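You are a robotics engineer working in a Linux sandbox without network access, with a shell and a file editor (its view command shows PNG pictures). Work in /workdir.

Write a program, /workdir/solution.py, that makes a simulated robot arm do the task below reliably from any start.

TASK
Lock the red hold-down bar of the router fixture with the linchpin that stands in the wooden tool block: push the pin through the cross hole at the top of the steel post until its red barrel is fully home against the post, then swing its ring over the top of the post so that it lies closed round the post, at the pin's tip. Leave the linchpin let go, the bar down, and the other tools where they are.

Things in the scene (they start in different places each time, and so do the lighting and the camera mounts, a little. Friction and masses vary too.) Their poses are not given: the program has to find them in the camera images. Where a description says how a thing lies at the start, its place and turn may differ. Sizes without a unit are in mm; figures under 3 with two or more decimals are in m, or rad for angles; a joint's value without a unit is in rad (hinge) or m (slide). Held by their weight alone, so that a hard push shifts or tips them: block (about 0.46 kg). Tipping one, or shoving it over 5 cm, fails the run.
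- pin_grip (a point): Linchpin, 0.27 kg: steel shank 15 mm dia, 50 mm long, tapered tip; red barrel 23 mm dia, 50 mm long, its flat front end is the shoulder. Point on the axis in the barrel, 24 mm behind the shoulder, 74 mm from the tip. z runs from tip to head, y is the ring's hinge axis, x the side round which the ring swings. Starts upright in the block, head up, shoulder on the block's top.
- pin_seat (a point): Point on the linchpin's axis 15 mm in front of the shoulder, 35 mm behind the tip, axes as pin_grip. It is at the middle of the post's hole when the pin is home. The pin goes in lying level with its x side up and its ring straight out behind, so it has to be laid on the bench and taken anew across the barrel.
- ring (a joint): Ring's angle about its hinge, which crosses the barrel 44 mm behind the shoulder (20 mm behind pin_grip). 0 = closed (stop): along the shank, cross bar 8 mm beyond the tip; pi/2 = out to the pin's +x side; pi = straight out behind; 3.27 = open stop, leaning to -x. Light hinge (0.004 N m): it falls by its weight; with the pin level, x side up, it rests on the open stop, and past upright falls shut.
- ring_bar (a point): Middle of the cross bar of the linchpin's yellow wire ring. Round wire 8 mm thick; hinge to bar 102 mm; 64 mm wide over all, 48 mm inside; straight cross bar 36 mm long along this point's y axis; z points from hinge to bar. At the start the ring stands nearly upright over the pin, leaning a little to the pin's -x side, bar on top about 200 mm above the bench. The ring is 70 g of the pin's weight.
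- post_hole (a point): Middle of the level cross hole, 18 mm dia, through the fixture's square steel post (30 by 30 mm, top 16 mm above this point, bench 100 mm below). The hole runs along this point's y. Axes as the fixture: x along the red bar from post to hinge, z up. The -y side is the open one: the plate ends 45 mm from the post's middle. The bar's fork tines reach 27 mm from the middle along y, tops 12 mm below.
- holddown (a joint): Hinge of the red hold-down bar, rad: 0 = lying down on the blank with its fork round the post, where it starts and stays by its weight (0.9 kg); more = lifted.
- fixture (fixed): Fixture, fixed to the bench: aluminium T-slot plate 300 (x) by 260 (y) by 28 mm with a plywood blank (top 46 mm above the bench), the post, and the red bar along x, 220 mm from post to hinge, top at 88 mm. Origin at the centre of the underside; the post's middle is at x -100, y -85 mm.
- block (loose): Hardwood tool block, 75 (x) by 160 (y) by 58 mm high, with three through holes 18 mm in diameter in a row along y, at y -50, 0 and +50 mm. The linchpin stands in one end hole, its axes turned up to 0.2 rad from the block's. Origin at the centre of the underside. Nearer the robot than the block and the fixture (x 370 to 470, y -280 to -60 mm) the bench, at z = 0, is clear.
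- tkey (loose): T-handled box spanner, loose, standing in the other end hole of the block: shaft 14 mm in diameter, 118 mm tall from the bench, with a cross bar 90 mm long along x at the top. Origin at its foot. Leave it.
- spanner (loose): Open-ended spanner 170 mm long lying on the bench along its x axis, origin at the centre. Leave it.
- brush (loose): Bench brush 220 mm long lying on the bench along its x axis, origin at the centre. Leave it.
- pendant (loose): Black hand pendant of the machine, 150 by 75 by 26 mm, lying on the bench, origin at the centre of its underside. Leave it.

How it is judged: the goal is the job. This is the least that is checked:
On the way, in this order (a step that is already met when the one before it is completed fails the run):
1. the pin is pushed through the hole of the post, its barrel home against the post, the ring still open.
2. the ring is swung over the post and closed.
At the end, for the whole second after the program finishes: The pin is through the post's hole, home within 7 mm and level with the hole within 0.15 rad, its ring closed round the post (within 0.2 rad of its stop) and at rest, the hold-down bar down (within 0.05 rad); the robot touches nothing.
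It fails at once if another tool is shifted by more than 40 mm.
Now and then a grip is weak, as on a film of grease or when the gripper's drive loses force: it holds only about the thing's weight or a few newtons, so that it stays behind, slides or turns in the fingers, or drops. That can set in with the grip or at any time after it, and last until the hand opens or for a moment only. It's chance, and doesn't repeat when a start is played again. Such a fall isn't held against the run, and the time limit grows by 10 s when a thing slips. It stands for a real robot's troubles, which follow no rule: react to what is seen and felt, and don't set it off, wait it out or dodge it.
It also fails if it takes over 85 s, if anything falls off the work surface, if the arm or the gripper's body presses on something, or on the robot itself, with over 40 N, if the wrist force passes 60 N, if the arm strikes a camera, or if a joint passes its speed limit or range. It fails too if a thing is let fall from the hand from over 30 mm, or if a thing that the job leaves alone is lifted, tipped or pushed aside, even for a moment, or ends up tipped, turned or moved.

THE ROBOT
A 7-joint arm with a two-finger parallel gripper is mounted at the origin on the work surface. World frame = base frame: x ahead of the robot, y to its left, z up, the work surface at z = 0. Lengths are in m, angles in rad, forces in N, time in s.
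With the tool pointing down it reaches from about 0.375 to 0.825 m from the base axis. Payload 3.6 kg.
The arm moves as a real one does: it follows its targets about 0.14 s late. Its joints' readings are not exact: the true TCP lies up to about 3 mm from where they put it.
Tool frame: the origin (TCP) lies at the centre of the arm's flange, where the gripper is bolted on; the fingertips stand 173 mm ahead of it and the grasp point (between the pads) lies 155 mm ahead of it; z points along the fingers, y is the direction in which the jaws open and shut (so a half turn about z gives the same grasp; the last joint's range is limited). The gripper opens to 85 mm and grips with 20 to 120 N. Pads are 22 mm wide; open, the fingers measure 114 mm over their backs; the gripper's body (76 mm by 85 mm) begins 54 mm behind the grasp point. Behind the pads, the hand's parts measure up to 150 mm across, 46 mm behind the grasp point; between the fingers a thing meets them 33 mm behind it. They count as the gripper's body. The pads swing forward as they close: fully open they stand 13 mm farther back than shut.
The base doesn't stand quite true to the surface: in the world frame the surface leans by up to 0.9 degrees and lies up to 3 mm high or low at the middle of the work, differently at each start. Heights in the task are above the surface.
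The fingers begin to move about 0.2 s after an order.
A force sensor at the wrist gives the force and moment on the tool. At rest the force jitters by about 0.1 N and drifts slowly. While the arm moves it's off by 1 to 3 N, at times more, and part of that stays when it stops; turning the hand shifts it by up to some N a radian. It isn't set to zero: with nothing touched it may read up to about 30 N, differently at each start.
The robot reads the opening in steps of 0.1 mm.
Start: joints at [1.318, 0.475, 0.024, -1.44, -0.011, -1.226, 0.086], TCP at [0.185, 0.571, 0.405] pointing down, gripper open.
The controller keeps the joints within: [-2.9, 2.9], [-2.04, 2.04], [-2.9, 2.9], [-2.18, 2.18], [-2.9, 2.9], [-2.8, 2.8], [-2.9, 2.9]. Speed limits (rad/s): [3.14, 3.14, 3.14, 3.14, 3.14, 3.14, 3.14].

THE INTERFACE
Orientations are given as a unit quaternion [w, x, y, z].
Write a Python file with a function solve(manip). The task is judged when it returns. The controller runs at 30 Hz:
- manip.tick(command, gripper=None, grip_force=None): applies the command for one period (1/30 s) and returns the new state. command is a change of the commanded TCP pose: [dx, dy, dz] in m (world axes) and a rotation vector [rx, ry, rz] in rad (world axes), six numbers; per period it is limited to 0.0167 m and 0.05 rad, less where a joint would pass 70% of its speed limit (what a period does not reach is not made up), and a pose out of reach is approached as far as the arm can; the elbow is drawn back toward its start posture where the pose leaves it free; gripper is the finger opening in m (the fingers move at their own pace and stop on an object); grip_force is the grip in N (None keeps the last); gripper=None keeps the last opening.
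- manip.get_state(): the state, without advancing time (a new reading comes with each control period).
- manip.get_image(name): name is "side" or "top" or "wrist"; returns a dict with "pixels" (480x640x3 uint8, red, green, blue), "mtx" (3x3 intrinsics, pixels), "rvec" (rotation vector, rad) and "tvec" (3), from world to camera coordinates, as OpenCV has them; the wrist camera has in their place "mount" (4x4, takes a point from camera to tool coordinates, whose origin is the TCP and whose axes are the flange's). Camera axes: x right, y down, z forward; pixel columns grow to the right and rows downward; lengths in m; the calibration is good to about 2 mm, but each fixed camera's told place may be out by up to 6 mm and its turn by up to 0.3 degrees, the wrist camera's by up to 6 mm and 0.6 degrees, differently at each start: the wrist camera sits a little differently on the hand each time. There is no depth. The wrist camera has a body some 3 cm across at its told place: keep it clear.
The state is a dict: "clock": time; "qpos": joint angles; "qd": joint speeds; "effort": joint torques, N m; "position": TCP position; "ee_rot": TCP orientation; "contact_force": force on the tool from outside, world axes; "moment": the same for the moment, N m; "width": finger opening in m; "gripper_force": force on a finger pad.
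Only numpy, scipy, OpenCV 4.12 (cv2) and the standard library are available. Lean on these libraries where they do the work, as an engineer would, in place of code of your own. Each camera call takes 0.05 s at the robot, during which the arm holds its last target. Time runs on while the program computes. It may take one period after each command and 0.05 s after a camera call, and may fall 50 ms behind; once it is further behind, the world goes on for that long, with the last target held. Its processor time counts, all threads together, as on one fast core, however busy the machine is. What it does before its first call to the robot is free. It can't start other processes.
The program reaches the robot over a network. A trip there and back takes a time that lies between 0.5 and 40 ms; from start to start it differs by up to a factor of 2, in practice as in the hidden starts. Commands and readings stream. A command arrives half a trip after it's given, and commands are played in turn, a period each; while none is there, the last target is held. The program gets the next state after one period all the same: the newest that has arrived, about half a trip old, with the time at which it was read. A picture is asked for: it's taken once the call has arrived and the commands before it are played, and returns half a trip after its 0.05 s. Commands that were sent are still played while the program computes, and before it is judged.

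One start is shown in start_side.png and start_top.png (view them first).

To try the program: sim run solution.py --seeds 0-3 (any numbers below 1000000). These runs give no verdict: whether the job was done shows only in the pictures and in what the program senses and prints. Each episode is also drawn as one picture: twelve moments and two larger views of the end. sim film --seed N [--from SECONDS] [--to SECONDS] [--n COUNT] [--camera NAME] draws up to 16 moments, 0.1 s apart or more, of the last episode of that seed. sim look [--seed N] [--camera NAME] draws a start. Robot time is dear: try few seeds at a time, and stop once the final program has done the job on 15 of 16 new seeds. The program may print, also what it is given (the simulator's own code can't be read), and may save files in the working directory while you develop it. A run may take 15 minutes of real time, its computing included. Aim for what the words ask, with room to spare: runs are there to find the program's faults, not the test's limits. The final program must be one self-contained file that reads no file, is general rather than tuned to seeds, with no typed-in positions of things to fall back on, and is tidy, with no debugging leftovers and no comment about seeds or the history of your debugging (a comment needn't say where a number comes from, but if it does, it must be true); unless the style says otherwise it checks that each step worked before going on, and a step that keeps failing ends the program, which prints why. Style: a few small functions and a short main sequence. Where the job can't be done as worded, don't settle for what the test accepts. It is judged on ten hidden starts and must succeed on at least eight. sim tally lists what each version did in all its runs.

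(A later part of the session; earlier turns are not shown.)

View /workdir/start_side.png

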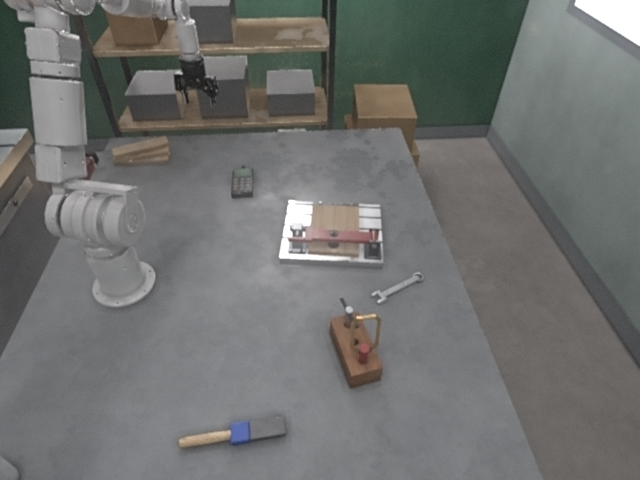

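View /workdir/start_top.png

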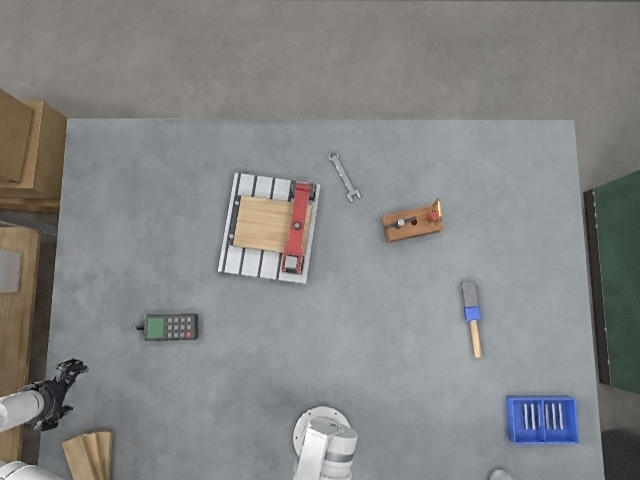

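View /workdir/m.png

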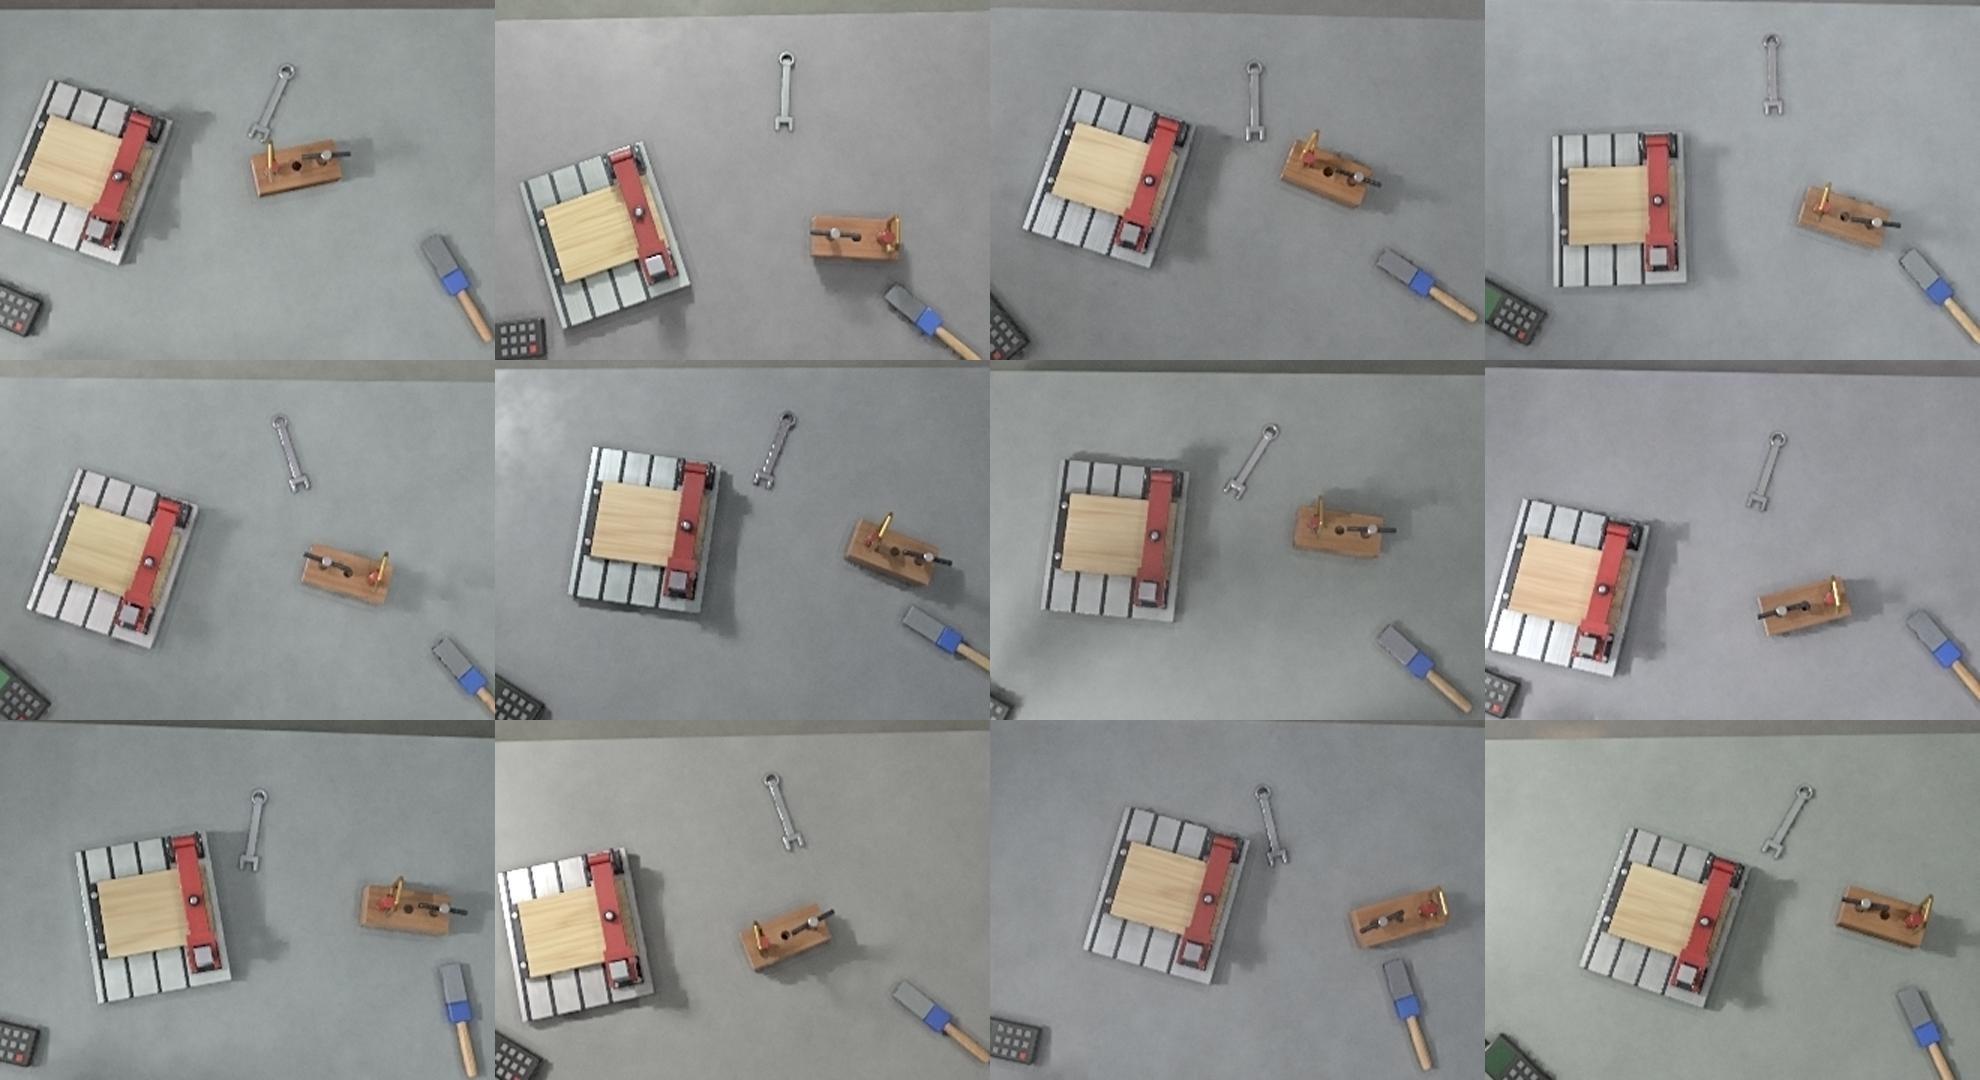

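```bash
cd /workdir; mkdir -p d; cat > ex0.py <<'E'
import numpy as np, cv2, pickle, time
def solve(m):
    s=m.get_state(); np.set_printoptions(precision=4,suppress=True)
    print(s)
    D={n:m.get_image(n) for n in ('top','side','wrist')}
    for n in D: print(n,{k:v for k,v in D[n].items() if k!='pixels'})
    pickle.dump((s,D),open(f'd/start_{int(time.time()*1000)}.pk','wb'))
E
sim run ex0.py --seeds 0-2; ls d
```

```text
seed 0: ran (1.55 s)
  peaks (forces smoothed over 0.04 s; joint_speed as a share of its limit): {'wrist_N': 0.18, 'joint_speed': 0.0}
  printed:
    {'clock': 0.0, 'qpos': array([ 1.3165,  0.4792,  0.0265, -1.4437, -0.0082, -1.2241,  0.0845]), 'qd': array([-0.0011, -0.0014, -0.0013,  0.001 ,  0.0006,  0.0015, -0.0001]), 'effort': array([ -0.0776, -37.0906,  -2.3402,  13.5597,  -1.1971,  -0.0056,
             0.0216]), 'position': array([0.1842, 0.571 , 0.4008]), 'ee_rot': array([ 0.    ,  0.8084,  0.5887, -0.0035]), 'contact_force': array([  6.0871,  11.7998, -19.7712]), 'moment': array([ 0.2955, -0.37  , -0.131 ]), 'gripper_force': 0.0, 'width': 0.085455}
    top {'mtx': array([[429.1964,   0.    , 327.5786],
           [  0.    , 429.1964, 237.8199],
           [  0.    ,   0.    ,   1.    ]]), 'rvec': array([ 2.1347, -2.1514,  0.1499]), 'tvec': array([-0.0223,  0.5633,  1.2008])}
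    side {'mtx': array([[437.7048,   0.    , 315.4758],
           [  0.    , 437.7048, 240.2873],
           [  0.    ,   0.    ,   1.    ]]), 'rvec': array([ 2.3098, -0.0947,  0.0485]), 'tvec': array([-0.5505,  0.1151,  1.2143])}
    wrist {'mtx': array([[368.5098,   0.    , 321.2149],
           [  0.    , 368.5098, 239.6867],
           [  0.    ,   0.    ,   1.    ]]), 'mount': array([[-0.0002, -0.9652, -0.2613,  0.066 ],
           [ 1.    , -0.0003,  0.0003, -0.0108],
           [-0.0003, -0.2613,  0.9652,  0.0315],
           [ 0.    ,  0.    ,  0.    ,  1.    ]])}
seed 1: ran (1.53 s)
  peaks (forces smoothed over 0.04 s; joint_speed as a share of its limit): {'wrist_N': 0.25, 'joint_speed': 0.0}
  printed:
    {'clock': 0.0, 'qpos': array([ 1.3214,  0.4756,  0.0263, -1.4438, -0.0082, -1.2256,  0.0867]), 'qd': array([0.0055, 0.0001, 0.0009, 0.0012, 0.0008, 0.0014, 0.0003]), 'effort': array([ -0.68  , -48.1277,  -2.4602,  13.7677,  -1.1828,   0.0758,
             0.0212]), 'position': array([0.1813, 0.5711, 0.403 ]), 'ee_rot': array([-0.0006,  0.8076,  0.5897, -0.0026]), 'contact_force': array([  1.785 , -11.1775,  -5.0963]), 'moment': array([-0.1256,  0.0342, -0.129 ]), 'gripper_force': 0.0, 'width': 0.085455}
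    top {'mtx': array([[429.1964,   0.    , 327.5786],
           [  0.    , 429.1964, 237.8199],
           [  0.    ,   0.    ,   1.    ]]), 'rvec': array([ 2.1252, -2.1686,  0.1516]), 'tvec': array([0.0001, 0.5604, 1.2229])}
    side {'mtx': array([[437.7048,   0.    , 315.4758],
           [  0.    , 437.7048, 240.2873],
           [  0.    ,   0.    ,   1.    ]]), 'rvec': array([ 2.3292, -0.1428,  0.0152]), 'tvec': array([-0.5429,  0.143 ,  1.2183])}
    wrist {'mtx': array([[368.5098,   0.    , 321.2149],
           [  0.    , 368.5098, 239.6867],
           [  0.    ,   0.    ,   1.    ]]), 'mount': array([[-0.0002, -0.9652, -0.2613,  0.066 ],
           [ 1.    , -0.0003,  0.0003, -0.0108],
           [-0.0003, -0.2613,  0.9652,  0.0315],
           [ 0.    ,  0.    ,  0.    ,  1.    ]])}
seed 2: ran (1.55 s)
  peaks (forces smoothed over 0.04 s; joint_speed as a share of its limit): {'wrist_N': 0.01, 'joint_speed': 0.0}
  printed:
    {'clock': 0.0, 'qpos': array([ 1.3159,  0.4756,  0.0264, -1.4438, -0.0082, -1.224 ,  0.0842]), 'qd': array([ 0.0007, -0.    ,  0.0006, -0.0013,  0.0006,  0.0008, -0.0001]), 'effort': array([ -0.164 , -48.7056,  -2.4758,  13.5801,  -1.218 ,  -0.0307,
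            -0.0038]), 'position': array([0.1844, 0.5703, 0.403 ]), 'ee_rot': array([-0.0012,  0.8085,  0.5885, -0.0021]), 'contact_force': array([ -0.4542,  -4.3182, -16.948 ]), 'moment': array([ 0.1407,  0.237 , -0.065 ]), 'gripper_force': 0.0, 'width': 0.085455}
    top {'mtx': array([[429.1964,   0.    , 327.5786],
           [  0.    , 429.1964, 237.8199],
           [  0.    ,   0.    ,   1.    ]]), 'rvec': array([ 2.1659, -2.1322,  0.1812]), 'tvec': array([-0.0357,  0.565 ,  1.2204])}
    side {'mtx': array([[437.7048,   0.    , 315.4758],
           [  0.    , 437.7048, 240.2873],
           [  0.    ,   0.    ,   1.    ]]), 'rvec': array([ 2.3436, -0.1121,  0.0642]), 'tvec': array([-0.5627,  0.1099,  1.2189])}
    wrist {'mtx': array([[368.5098,   0.    , 321.2149],
           [  0.    , 368.5098, 239.6867],
           [  0.    ,   0.    ,   1.    ]]), 'mount': array([[-0.0002, -0.9652, -0.2613,  0.066 ],
           [ 1.    , -0.0003,  0.0003, -0.0108],
           [-0.0003, -0.2613,  0.9652,  0.0315],
           [ 0.    ,  0.    ,  0.    ,  1.    ]])}
3 run
start_1799221399128.pk
start_1799221399129.pk
start_1799221399147.pk
```

```bash
cd /workdir; cat > t0.py <<'E'
import pickle,glob,cv2,numpy as np
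out=[]
for f in sorted(glob.glob('d/start*')):
    s,D=pickle.load(open(f,'rb'))
    im=D['top']['pixels'][130:310,190:490]; h=cv2.cvtColor(im,cv2.COLOR_RGB2HSV)
    big=lambda a:cv2.resize(a,None,fx=2.2,fy=2.2,interpolation=cv2.INTER_NEAREST)
    red=((h[...,0]<6)|(h[...,0]>172))&(h[...,1]>100)
    yel=(h[...,0]>=17)&(h[...,0]<32)&(h[...,1]>130)
    m=np.zeros_like(im);m[red]=(0,0,255);m[yel]=(0,255,255)
    out.append(np.vstack([big(im[...,::-1]),big(m),cv2.resize(D['wrist']['pixels'][...,::-1],(660,495))]))
cv2.imwrite('m.png',np.hstack(out))
E
python3 t0.py
```

View /workdir/m.png

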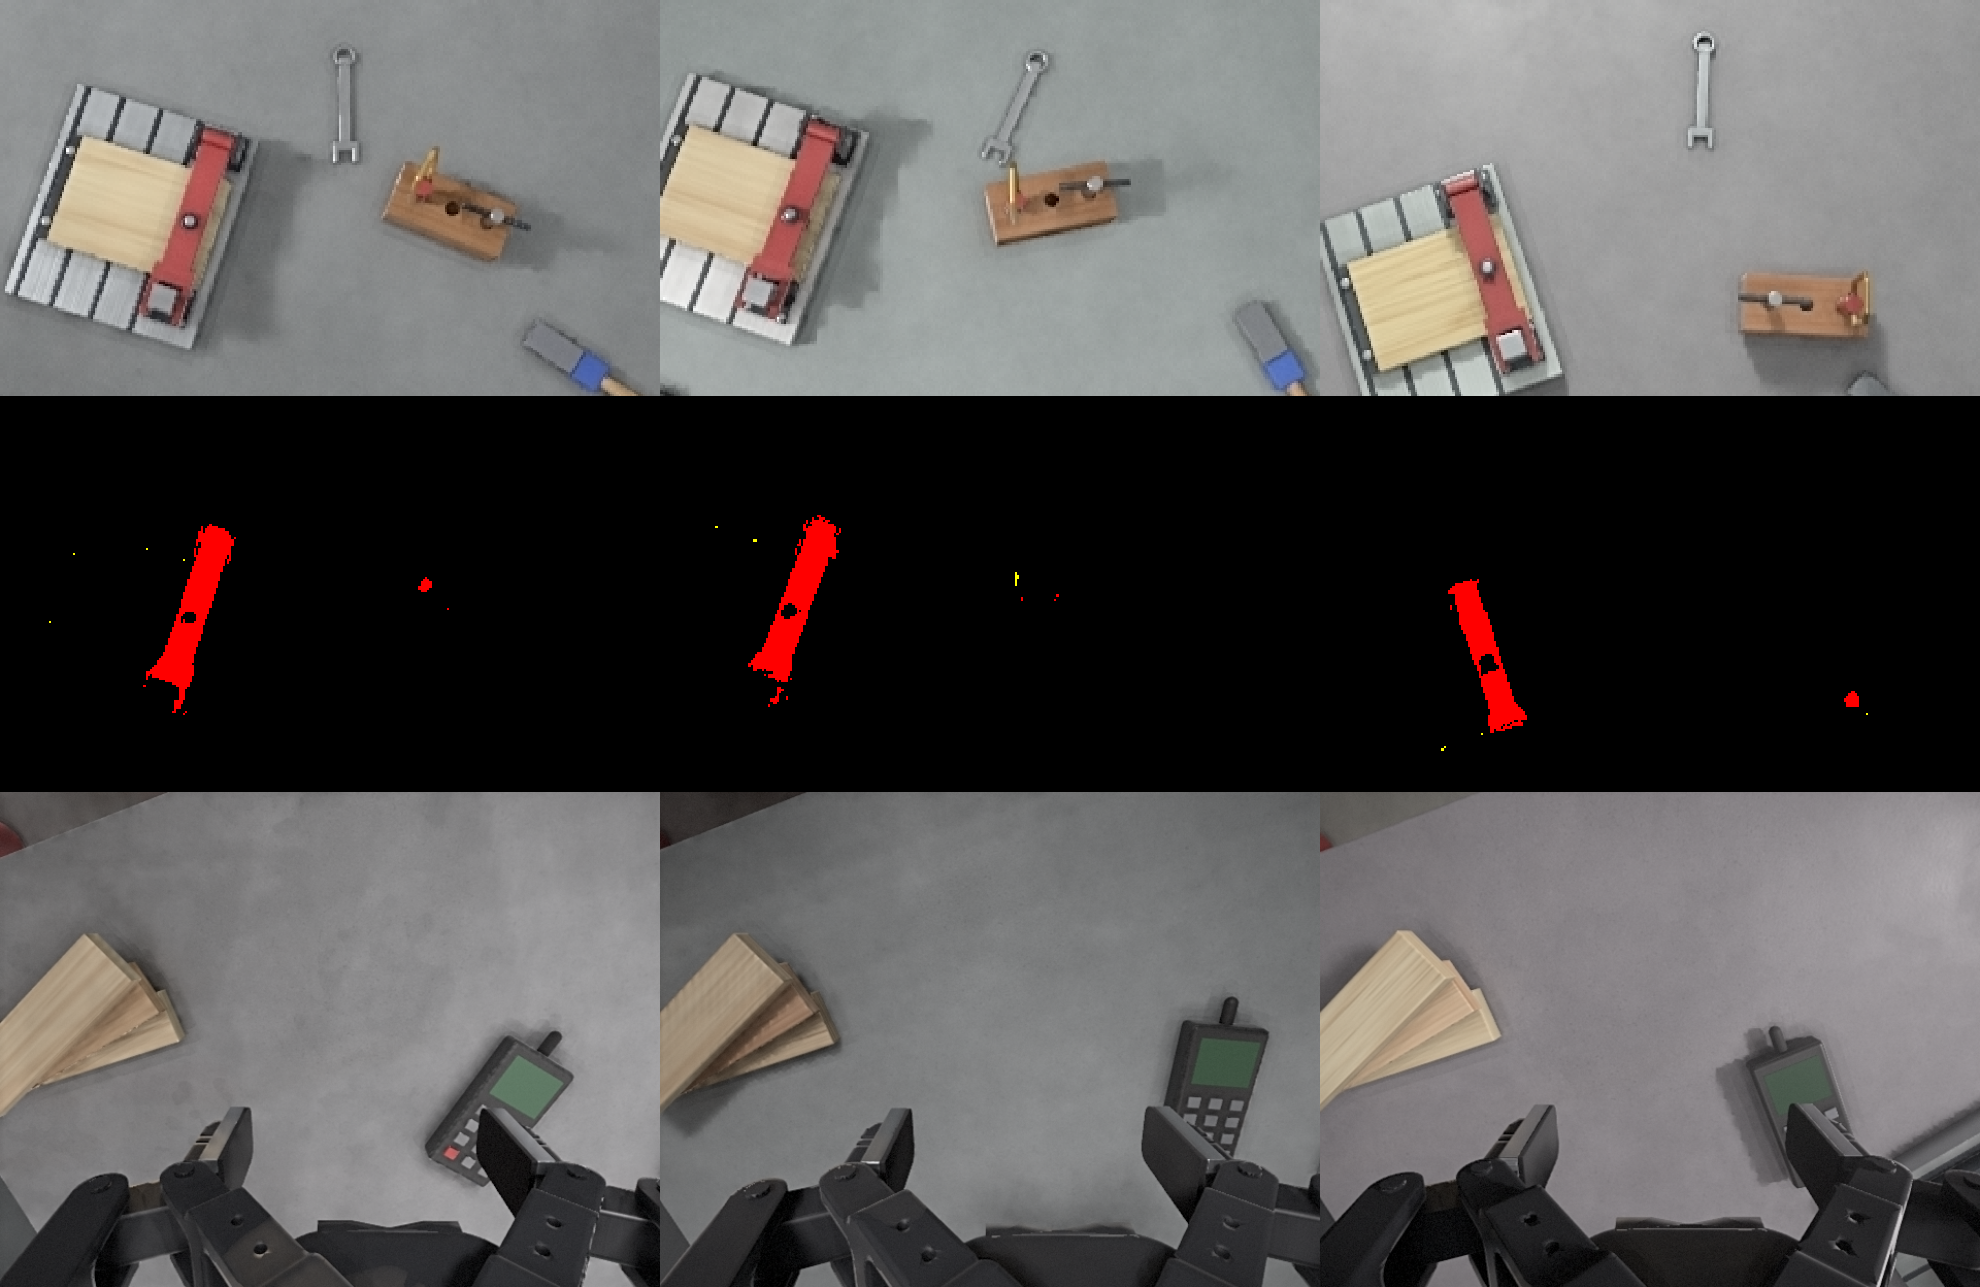

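```bash
cd /workdir; cat > ex1.py <<'E'
import numpy as np, cv2, pickle, time
from scipy.spatial.transform import Rotation as Rot
def down(yaw): return Rot.from_euler('z',yaw)*Rot.from_euler('x',np.pi)
def rot(s): return Rot.from_quat(s['ee_rot'],scalar_first=True)
def hit(im,uv,z):
    R=cv2.Rodrigues(np.array(im['rvec']))[0]; c=-R.T@im['tvec']; d=R.T@np.linalg.solve(im['mtx'],[*uv,1]); return c+d*(z-c[2])/d[2]
def blob(mask):
    n,l,st,c=cv2.connectedComponentsWithStats(mask.astype(np.uint8)); return l==1+np.argmax(st[1:,4])
def solve(m):
    np.set_printoptions(precision=4,suppress=True)
    s=m.get_state(); P=np.array(s['position']); R=rot(s); yaw=np.arctan2(*R.as_matrix()[1::-1,0])
    L=[];T=[]
    def move(p,y,g=None):
        nonlocal P,R,yaw
        p=np.array(p); n=int(30*max(0.4,np.linalg.norm(p-P)/0.22,abs(y-yaw)/0.85)); p0=P.copy(); y0=yaw
        for i in range(1,n+16):
            u=min(1,i/n); u=0.5-0.5*np.cos(np.pi*u)
            pn=p0+u*(p-p0); Rn=down(y0+u*(y-y0))
            s=m.tick([*(pn-P),*(Rn*R.inv()).as_rotvec()],gripper=g); P,R=pn,Rn; T.append((P,s))
        yaw=y
        print(round(s['clock'],2),p,s['position']-p,(rot(s)*R.inv()).as_rotvec(),s['contact_force'],s['qpos'])
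        L.append((m.get_state(),m.get_image('wrist')))
    top=m.get_image('top'); side=m.get_image('side'); L.append((m.get_state(),m.get_image('wrist')))
    h=cv2.cvtColor(cv2.GaussianBlur(top['pixels'],(3,3),0),cv2.COLOR_RGB2HSV)
    red=blob(((h[...,0]<6)|(h[...,0]>172))&(h[...,1]>100))
    roi=np.zeros((480,640),bool);roi[130:310,340:520]=1
    br=blob(roi&(h[...,0]>5)&(h[...,0]<17)&(h[...,1]>100))
    a=hit(top,np.argwhere(red).mean(0)[::-1],.088); b=hit(top,np.argwhere(br).mean(0)[::-1],.058)
    print(a,b)
    move(a+[-.1,0,.30],np.pi/2)
    move(a+[-.1,-.08,.23],np.pi/2)
    move(b+[0,0,.37],np.pi/2)
    move(b+[-.03,0,.37],0)
    move(b+[-.08,0,.37],0)
    move([.42,-.17,.36],0,0.0)
    move([.42,-.17,.28],0,0.023)
    pickle.dump((top,side,L,T),open(f'd/e1_{a[0]:.3f}.pk','wb'))
E
sim run ex1.py --seeds 1-3; ls d
cat > t1.py <<'E'
import pickle,glob,cv2,numpy as np
for k,f in enumerate(sorted(glob.glob('d/e1*'))):
    top,side,L,T=pickle.load(open(f,'rb'))
    I=[l[1]['pixels'][...,::-1] for l in L[1:7]]
    cv2.imwrite(f'm{k}.png',np.vstack([np.hstack(I[:3]),np.hstack(I[3:])]))
E
python3 t1.py
```

View /workdir/m0.png

View /workdir/m1.png

```text
seed 1: ran (13.0 s)
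  peaks (forces smoothed over 0.04 s; joint_speed as a share of its limit): {'wrist_N': 2.67, 'joint_speed': 0.4}
  printed:
    [0.5291 0.1662 0.088 ] [ 0.4635 -0.2607  0.058 ]
    2.86 [0.4291 0.1662 0.388 ] [0.003  0.0013 0.0016] [ 0.0044 -0.0032 -0.0005] [  2.4523 -10.2216  -5.5562] [ 0.603   0.2651 -0.1654 -1.8078  0.0522 -1.068  -1.1517]
    3.91 [0.4291 0.0862 0.318 ] [0.0039 0.0011 0.0019] [ 0.004  -0.0045 -0.0014] [  2.1248 -10.2266  -4.9819] [ 0.4523  0.3174 -0.1852 -1.9513  0.0785 -0.8741 -1.343 ]
    6.12 [ 0.4635 -0.2607  0.428 ] [ 0.0047 -0.0005  0.0007] [ 0.0039 -0.0029 -0.0038] [  2.4325 -10.2487  -5.1285] [-0.2882  0.3769 -0.1893 -1.5471  0.0788 -1.2239 -2.058 ]
    8.54 [ 0.4335 -0.2607  0.428 ] [ 0.0039 -0.0003  0.0017] [-0.0037 -0.003  -0.0048] [ -1.7762 -10.9156  -5.052 ] [-0.2124  0.3531 -0.3159 -1.5978  0.1134 -1.2046 -0.5451]
    9.53 [ 0.3835 -0.2607  0.428 ] [ 0.0036 -0.001   0.0016] [-0.0039 -0.0032 -0.0057] [ -1.8398 -11.1832  -5.1631] [-0.2729  0.2585 -0.2746 -1.7163  0.0734 -1.1723 -0.561 ]
    10.63 [ 0.42 -0.17  0.36] [0.0041 0.0003 0.0021] [-0.0043 -0.0045 -0.0028] [ -1.5023 -10.9793  -5.2551] [-0.1349  0.286  -0.1776 -1.8627  0.0563 -0.9923 -0.3327]
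    11.62 [ 0.42 -0.17  0.28] [ 0.0036 -0.0014  0.0019] [-0.0044 -0.004  -0.006 ] [ -1.9367 -11.1094  -5.205 ] [-0.1644  0.3943 -0.1515 -1.9594  0.0775 -0.7884 -0.3523]
seed 2: ran (13.13 s)
  peaks (forces smoothed over 0.04 s; joint_speed as a share of its limit): {'wrist_N': 2.63, 'joint_speed': 0.39}
  printed:
    [0.5883 0.1165 0.088 ] [ 0.6035 -0.2161  0.058 ]
    3.2 [0.4883 0.1165 0.388 ] [0.0002 0.0026 0.0016] [ 0.0025 -0.0039  0.0033] [ -0.4332  -4.3519 -16.7822] [ 0.4431  0.3359 -0.1475 -1.7091  0.0558 -1.0962 -1.2953]
    4.25 [0.4883 0.0365 0.318 ] [0.0008 0.0024 0.0017] [ 0.0033 -0.0043  0.002 ] [ -0.3731  -4.0797 -16.9177] [ 0.2847  0.3942 -0.1475 -1.8314  0.0745 -0.9165 -1.4691]
    6.17 [ 0.6035 -0.2161  0.428 ] [0.0026 0.0047 0.0013] [ 0.0023 -0.0045  0.0062] [ -0.1049  -2.9991 -16.7448] [-0.2388  0.5569 -0.0453 -1.2476  0.0282 -1.3339 -1.8603]
    8.58 [ 0.5735 -0.2161  0.428 ] [0.001  0.0005 0.0016] [-0.0042 -0.0016 -0.0017] [ -1.4632  -4.9997 -17.2195] [-0.1517  0.5369 -0.2184 -1.3066  0.1115 -1.3073 -0.3669]
    9.57 [ 0.5235 -0.2161  0.428 ] [0.0008 0.0004 0.0015] [-0.0041 -0.001  -0.0011] [ -1.4301  -4.9244 -16.771 ] [-0.1865  0.4342 -0.1799 -1.4604  0.0757 -1.2517 -0.3721]
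    10.75 [ 0.42 -0.17  0.36] [0.001  0.0006 0.0017] [-0.0045 -0.0019 -0.0006] [ -1.3255  -4.8269 -17.2306] [-0.129   0.2832 -0.1853 -1.8687  0.0571 -0.9919 -0.3372]
    11.73 [ 0.42 -0.17  0.28] [0.0008 0.0003 0.0023] [-0.0049 -0.0033 -0.0006] [ -1.4678  -5.1243 -17.0016] [-0.1568  0.39   -0.1578 -1.966   0.0792 -0.787  -0.3576]
seed 3: ran (12.67 s)
  peaks (forces smoothed over 0.04 s; joint_speed as a share of its limit): {'wrist_N': 2.88, 'joint_speed': 0.4}
  printed:
    [0.5292 0.1188 0.088 ] [ 0.5104 -0.19    0.058 ]
    3.07 [0.4292 0.1188 0.388 ] [-0.0006 -0.0006  0.0026] [ 0.0034 -0.005   0.0007] [ 5.4522 -0.2848  0.3621] [ 0.5435  0.236  -0.2048 -1.8466  0.0563 -1.0586 -1.2542]
    4.12 [0.4292 0.0388 0.318 ] [-0.0005  0.0001  0.003 ] [ 0.0026 -0.0057  0.0025] [ 5.4424 -0.107   0.3192] [ 0.3779  0.3039 -0.2207 -1.9717  0.0881 -0.8688 -1.4625]
    5.9 [ 0.5104 -0.19    0.428 ] [0.0004 0.0002 0.0014] [ 0.0026 -0.0025  0.003 ] [5.0777 0.1346 0.1873] [-0.1479  0.3903 -0.1757 -1.5243  0.074  -1.2317 -1.9086]
    8.32 [ 0.4804 -0.19    0.428 ] [-0.0006 -0.0006  0.0027] [-0.0044 -0.0022  0.0003] [ 5.7993 -1.5326  0.0998] [-0.0616  0.3645 -0.3088 -1.5786  0.1123 -1.2128 -0.3902]
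    9.3 [ 0.4304 -0.19    0.428 ] [-0.0008 -0.001   0.0025] [-0.0042 -0.0015  0.0001] [ 5.7287 -1.1841  0.5149] [-0.1038  0.2624 -0.2675 -1.7082  0.0706 -1.1779 -0.389 ]
    10.28 [ 0.42 -0.17  0.36] [-0.0005 -0.0002  0.0031] [-0.0039 -0.0037  0.0011] [ 5.8086 -1.5823  0.4665] [-0.1066  0.286  -0.2168 -1.864   0.0694 -0.9943 -0.3531]
    11.27 [ 0.42 -0.17  0.28] [-0.0008 -0.0015  0.0029] [-0.0049 -0.0035 -0.0005] [ 5.6736 -1.3379 -0.02  ] [-0.1438  0.3933 -0.181  -1.9626  0.0923 -0.7888 -0.3752]
seed 1 drawn, picture: /workdir/pics/film_6_1.png
seed 2 drawn, picture: /workdir/pics/film_6_2.png
seed 3 drawn, picture: /workdir/pics/film_6_3.png
3 run
e1_0.529.pk
e1_0.588.pk
start_1799221399128.pk
start_1799221399129.pk
start_1799221399147.pk
```

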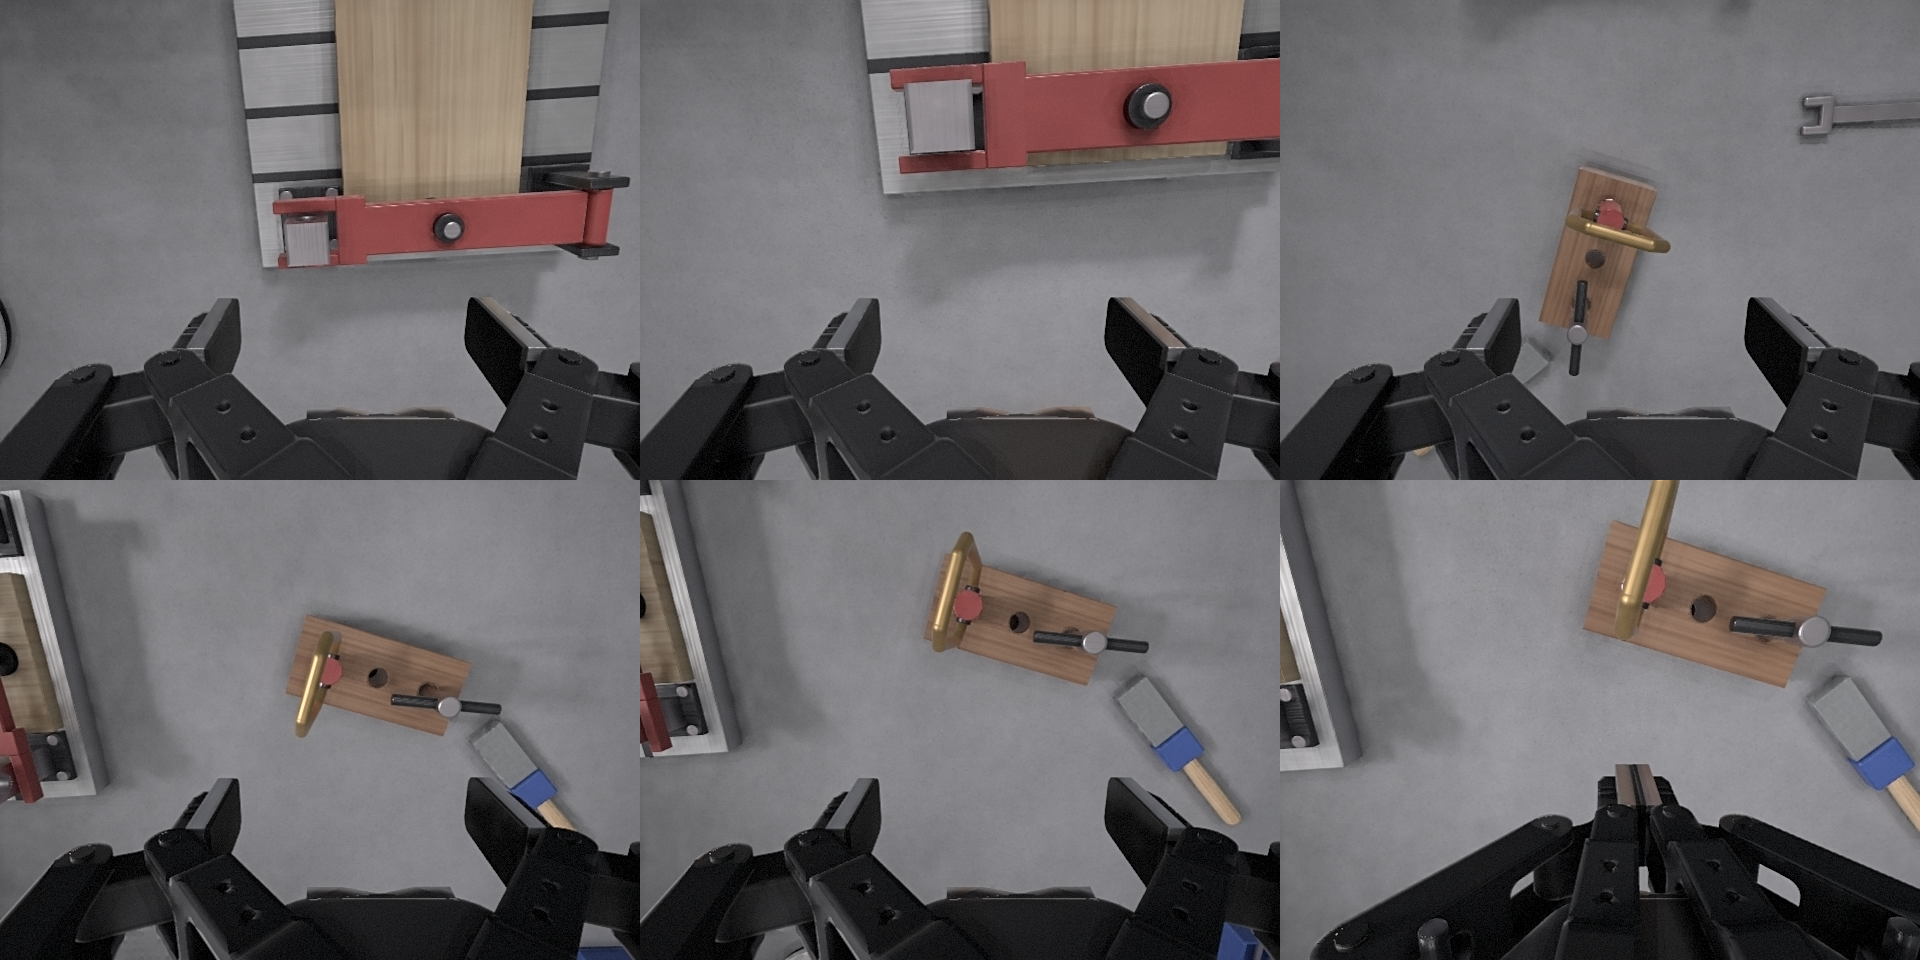

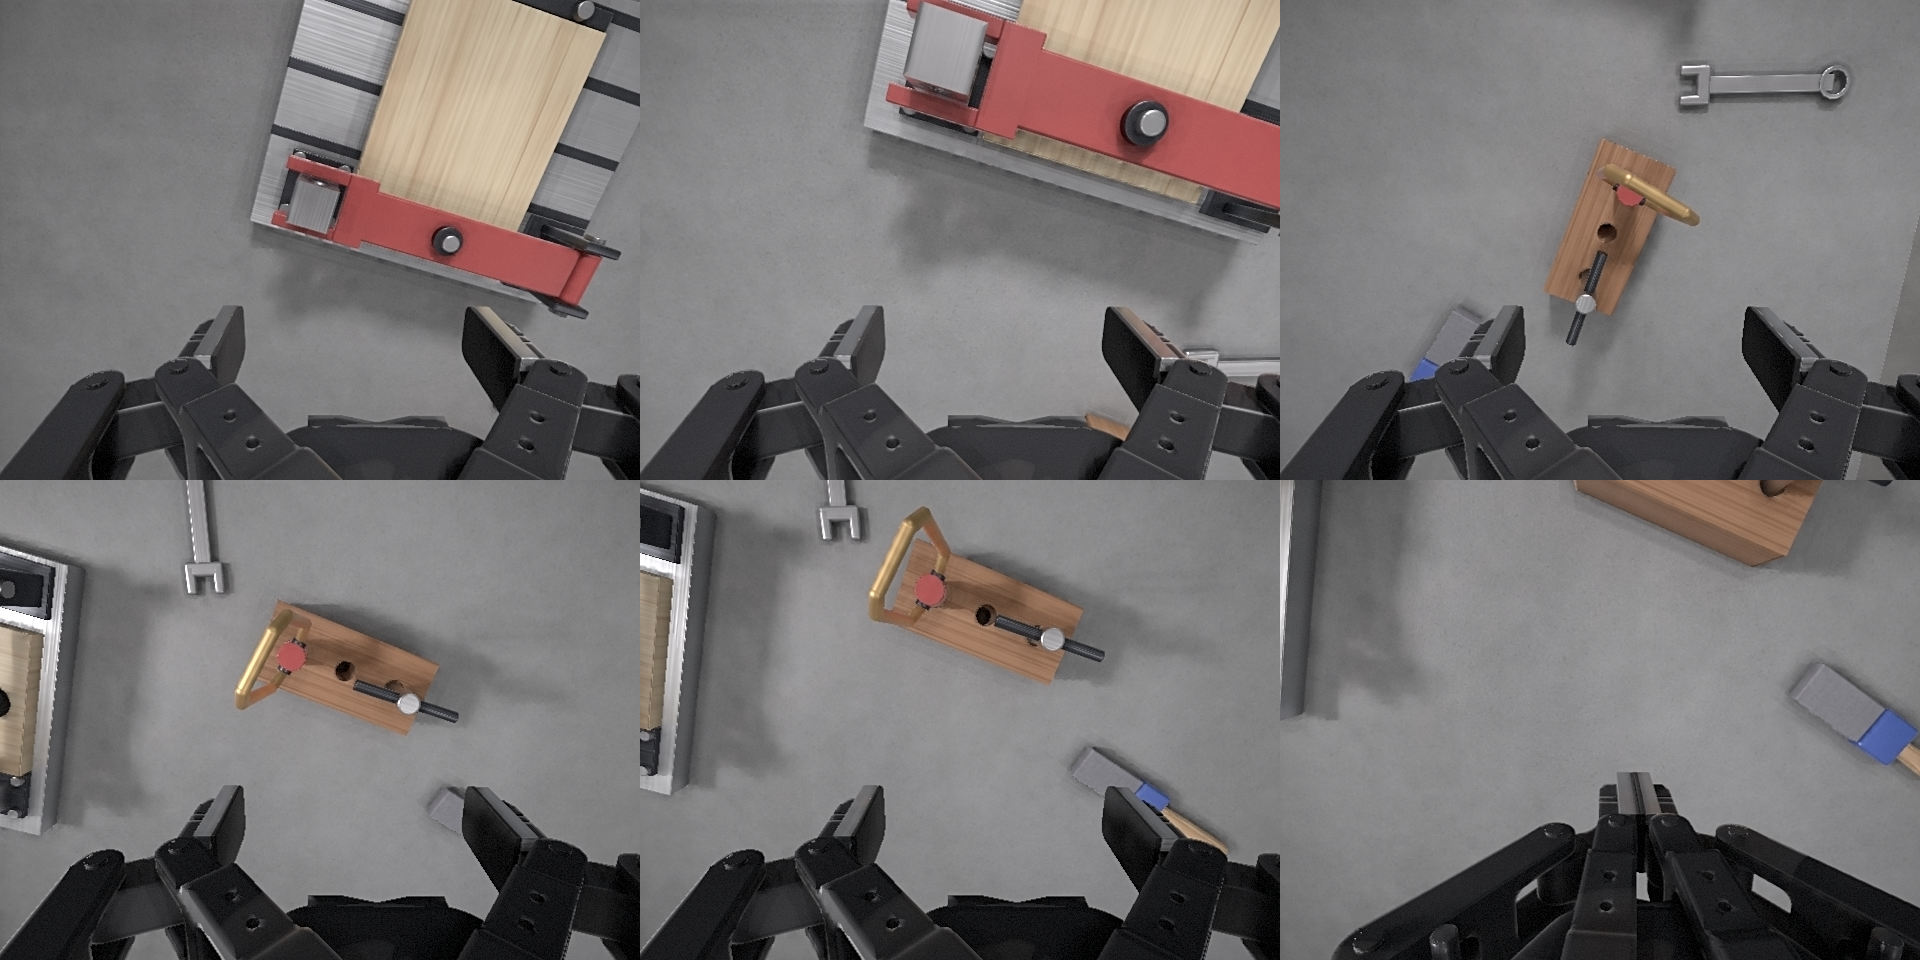

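```bash
cd /workdir; cat > t2.py <<'E'
import pickle,glob,cv2,numpy as np
F=sorted(glob.glob('d/e1*'))
A=[pickle.load(open(f,'rb'))[2] for f in F]
def z(L,i,x,y,w,h,k): return cv2.resize(L[i][1]['pixels'][y:y+h,x:x+w,::-1],None,fx=k,fy=k,interpolation=cv2.INTER_CUBIC)
g=lambda a:(255*(a/255.)**.6).astype(np.uint8)
r1=np.hstack([g(z(A[0],1,140,280,120,120,4)),g(z(A[0],1,450,280,120,120,4)),g(z(A[1],4,140,280,120,120,4)),g(z(A[1],4,450,280,120,120,4))])
r2=np.hstack([z(A[0],2,235,40,160,160,4),z(A[1],2,235,0,160,160,4),z(A[1],5,210,10,160,160,4)])
r3=np.hstack([g(z(A[0],6,295,265,120,120,4)),g(z(A[1],7,295,265,120,120,4)),z(A[0],3,275,170,120,120,4),z(A[1],4,220,115,120,120,4)])
cv2.imwrite('m.png',np.vstack([r1,r2,r3]))
top,side,L,T=pickle.load(open(F[0],'rb'))
np.set_printoptions(precision=4,suppress=True,linewidth=200)
for P,s in T[55:125:2]: print(round(s['clock'],3),P,s['position']-P,s['contact_force'])
for P,s in T[-65::2]: print(round(s['clock'],3),s['width'],s['gripper_force'])
E
python3 t2.py
```

View /workdir/m.png

```text
2.1 [0.406  0.1621 0.3893] [-0.0189  0.0332  0.0056] [ 4.5077 -0.4587  0.7221]
2.167 [0.412  0.1509 0.389 ] [-0.0179  0.0292  0.0054] [5.127  0.0317 0.201 ]
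2.233 [0.4172 0.1412 0.3887] [-0.0169  0.025   0.0047] [ 5.82   -0.8998  0.5957]
2.3 [0.4215 0.1333 0.3884] [-0.0151  0.021   0.0045] [ 6.7005 -0.7154  0.1302]
2.367 [0.4248 0.127  0.3883] [-0.0131  0.0169  0.0044] [6.2967 0.1964 0.3661]
2.433 [0.4273 0.1225 0.3881] [-0.0109  0.0127  0.0043] [ 5.8416 -0.8042  1.1612]
2.5 [0.4287 0.1197 0.388 ] [-0.0086  0.0083  0.0041] [ 5.5387 -1.0628  0.0758]
2.567 [0.4292 0.1188 0.388 ] [-0.0061  0.0039  0.004 ] [ 5.1455 -0.392   0.1101]
2.633 [0.4292 0.1188 0.388 ] [-0.0037  0.0002  0.0038] [ 6.1723 -0.2282 -0.2349]
2.7 [0.4292 0.1188 0.388 ] [-0.0022 -0.0015  0.0035] [ 5.4817 -0.2631 -0.389 ]
2.767 [0.4292 0.1188 0.388 ] [-0.0016 -0.0017  0.0032] [ 5.3387 -0.3769 -0.0173]
2.833 [0.4292 0.1188 0.388 ] [-0.0012 -0.0013  0.003 ] [ 5.4424 -0.0663  0.197 ]
2.9 [0.4292 0.1188 0.388 ] [-0.0011 -0.001   0.0028] [ 5.5722 -0.1522  0.1483]
2.967 [0.4292 0.1188 0.388 ] [-0.0009 -0.0007  0.0027] [ 5.7192 -0.1072 -0.0524]
3.033 [0.4292 0.1188 0.388 ] [-0.0007 -0.0006  0.0026] [ 5.4895 -0.2542  0.1352]
3.183 [0.4292 0.1178 0.3871] [-0.0002  0.0006  0.0034] [ 5.7955 -0.256   0.2316]
3.25 [0.4292 0.1101 0.3804] [-0.0001  0.0083  0.0101] [5.6934 0.0599 0.0893]
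3.317 [0.4292 0.0962 0.3682] [0.0001 0.0217 0.0219] [ 6.2783 -0.2938  1.4071]
3.383 [0.4292 0.0788 0.353 ] [-0.0005  0.0366  0.0325] [4.1485 4.0846 1.3341]
3.45 [0.4292 0.0615 0.3378] [-0.0002  0.0424  0.038 ] [4.4406 0.9317 0.883 ]
3.517 [0.4292 0.0476 0.3256] [0.0002 0.0416 0.0373] [5.0479 0.8118 0.9156]
3.583 [0.4292 0.0398 0.3189] [0.0004 0.0332 0.0301] [4.458  0.0484 0.1188]
3.65 [0.4292 0.0388 0.318 ] [0.0007 0.0183 0.0186] [ 6.0729 -0.6692 -0.1741]
3.717 [0.4292 0.0388 0.318 ] [0.0004 0.0046 0.0106] [ 6.1506 -4.1944 -0.0715]
3.783 [0.4292 0.0388 0.318 ] [-0.0004  0.001   0.0063] [ 5.3496 -1.7636  0.131 ]
3.85 [0.4292 0.0388 0.318 ] [0.     0.0015 0.0045] [ 5.2744 -0.2519  0.1587]
3.917 [0.4292 0.0388 0.318 ] [-0.      0.0014  0.0038] [5.5098 0.2714 0.295 ]
3.983 [0.4292 0.0388 0.318 ] [-0.0002  0.0009  0.0034] [ 5.3941 -0.1681  0.2697]
4.05 [0.4292 0.0388 0.318 ] [-0.0004  0.0004  0.0032] [ 5.3057 -0.0734  0.3901]
4.117 [0.4292 0.0388 0.318 ] [-0.0005  0.0001  0.003 ] [ 5.4424 -0.107   0.3192]
4.267 [0.4298 0.0371 0.3188] [-0.0012  0.0014  0.0018] [5.8117 0.2257 0.2722]
4.333 [0.4317 0.0319 0.3213] [-0.003   0.0064 -0.0007] [ 5.1226 -0.0978  0.0928]
4.4 [0.4347 0.0235 0.3254] [-0.006   0.0141 -0.0047] [6.0493 0.0336 0.671 ]
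4.467 [0.4387 0.0121 0.3309] [-0.01    0.0218 -0.0094] [5.3796 0.2073 0.0776]
4.533 [ 0.4437 -0.002   0.3376] [-0.0121  0.0294 -0.0131] [ 4.7347  1.4662 -0.7325]
8.967 0.085455 0.0
9.033 0.085455 0.0
9.1 0.085455 0.0
9.167 0.085455 0.0
9.233 0.085455 0.0
9.3 0.085455 0.0
9.45 0.085455 0.0
9.517 0.085455 0.0
9.583 0.085455 0.0
9.65 0.081945 0.0
9.717 0.07317 0.0
9.783 0.063855 0.0
9.85 0.054135 0.0
9.917 0.04401 0.0
9.983 0.03348 0.0
10.05 0.022815000000000002 0.0
10.117 0.012285 0.0
10.183 0.00216 0.0
10.25 0.0 0.0
10.4 0.0 0.0
10.467 0.0 0.0
10.533 0.0 0.0
10.6 0.0 0.0
10.667 0.00837 0.0
10.733 0.01836 0.0
10.8 0.02295 0.0
10.867 0.02295 0.0
10.933 0.02295 0.0
11.0 0.02295 0.0
11.067 0.02295 0.0
11.133 0.02295 0.0
11.2 0.02295 0.0
11.267 0.02295 0.0
```

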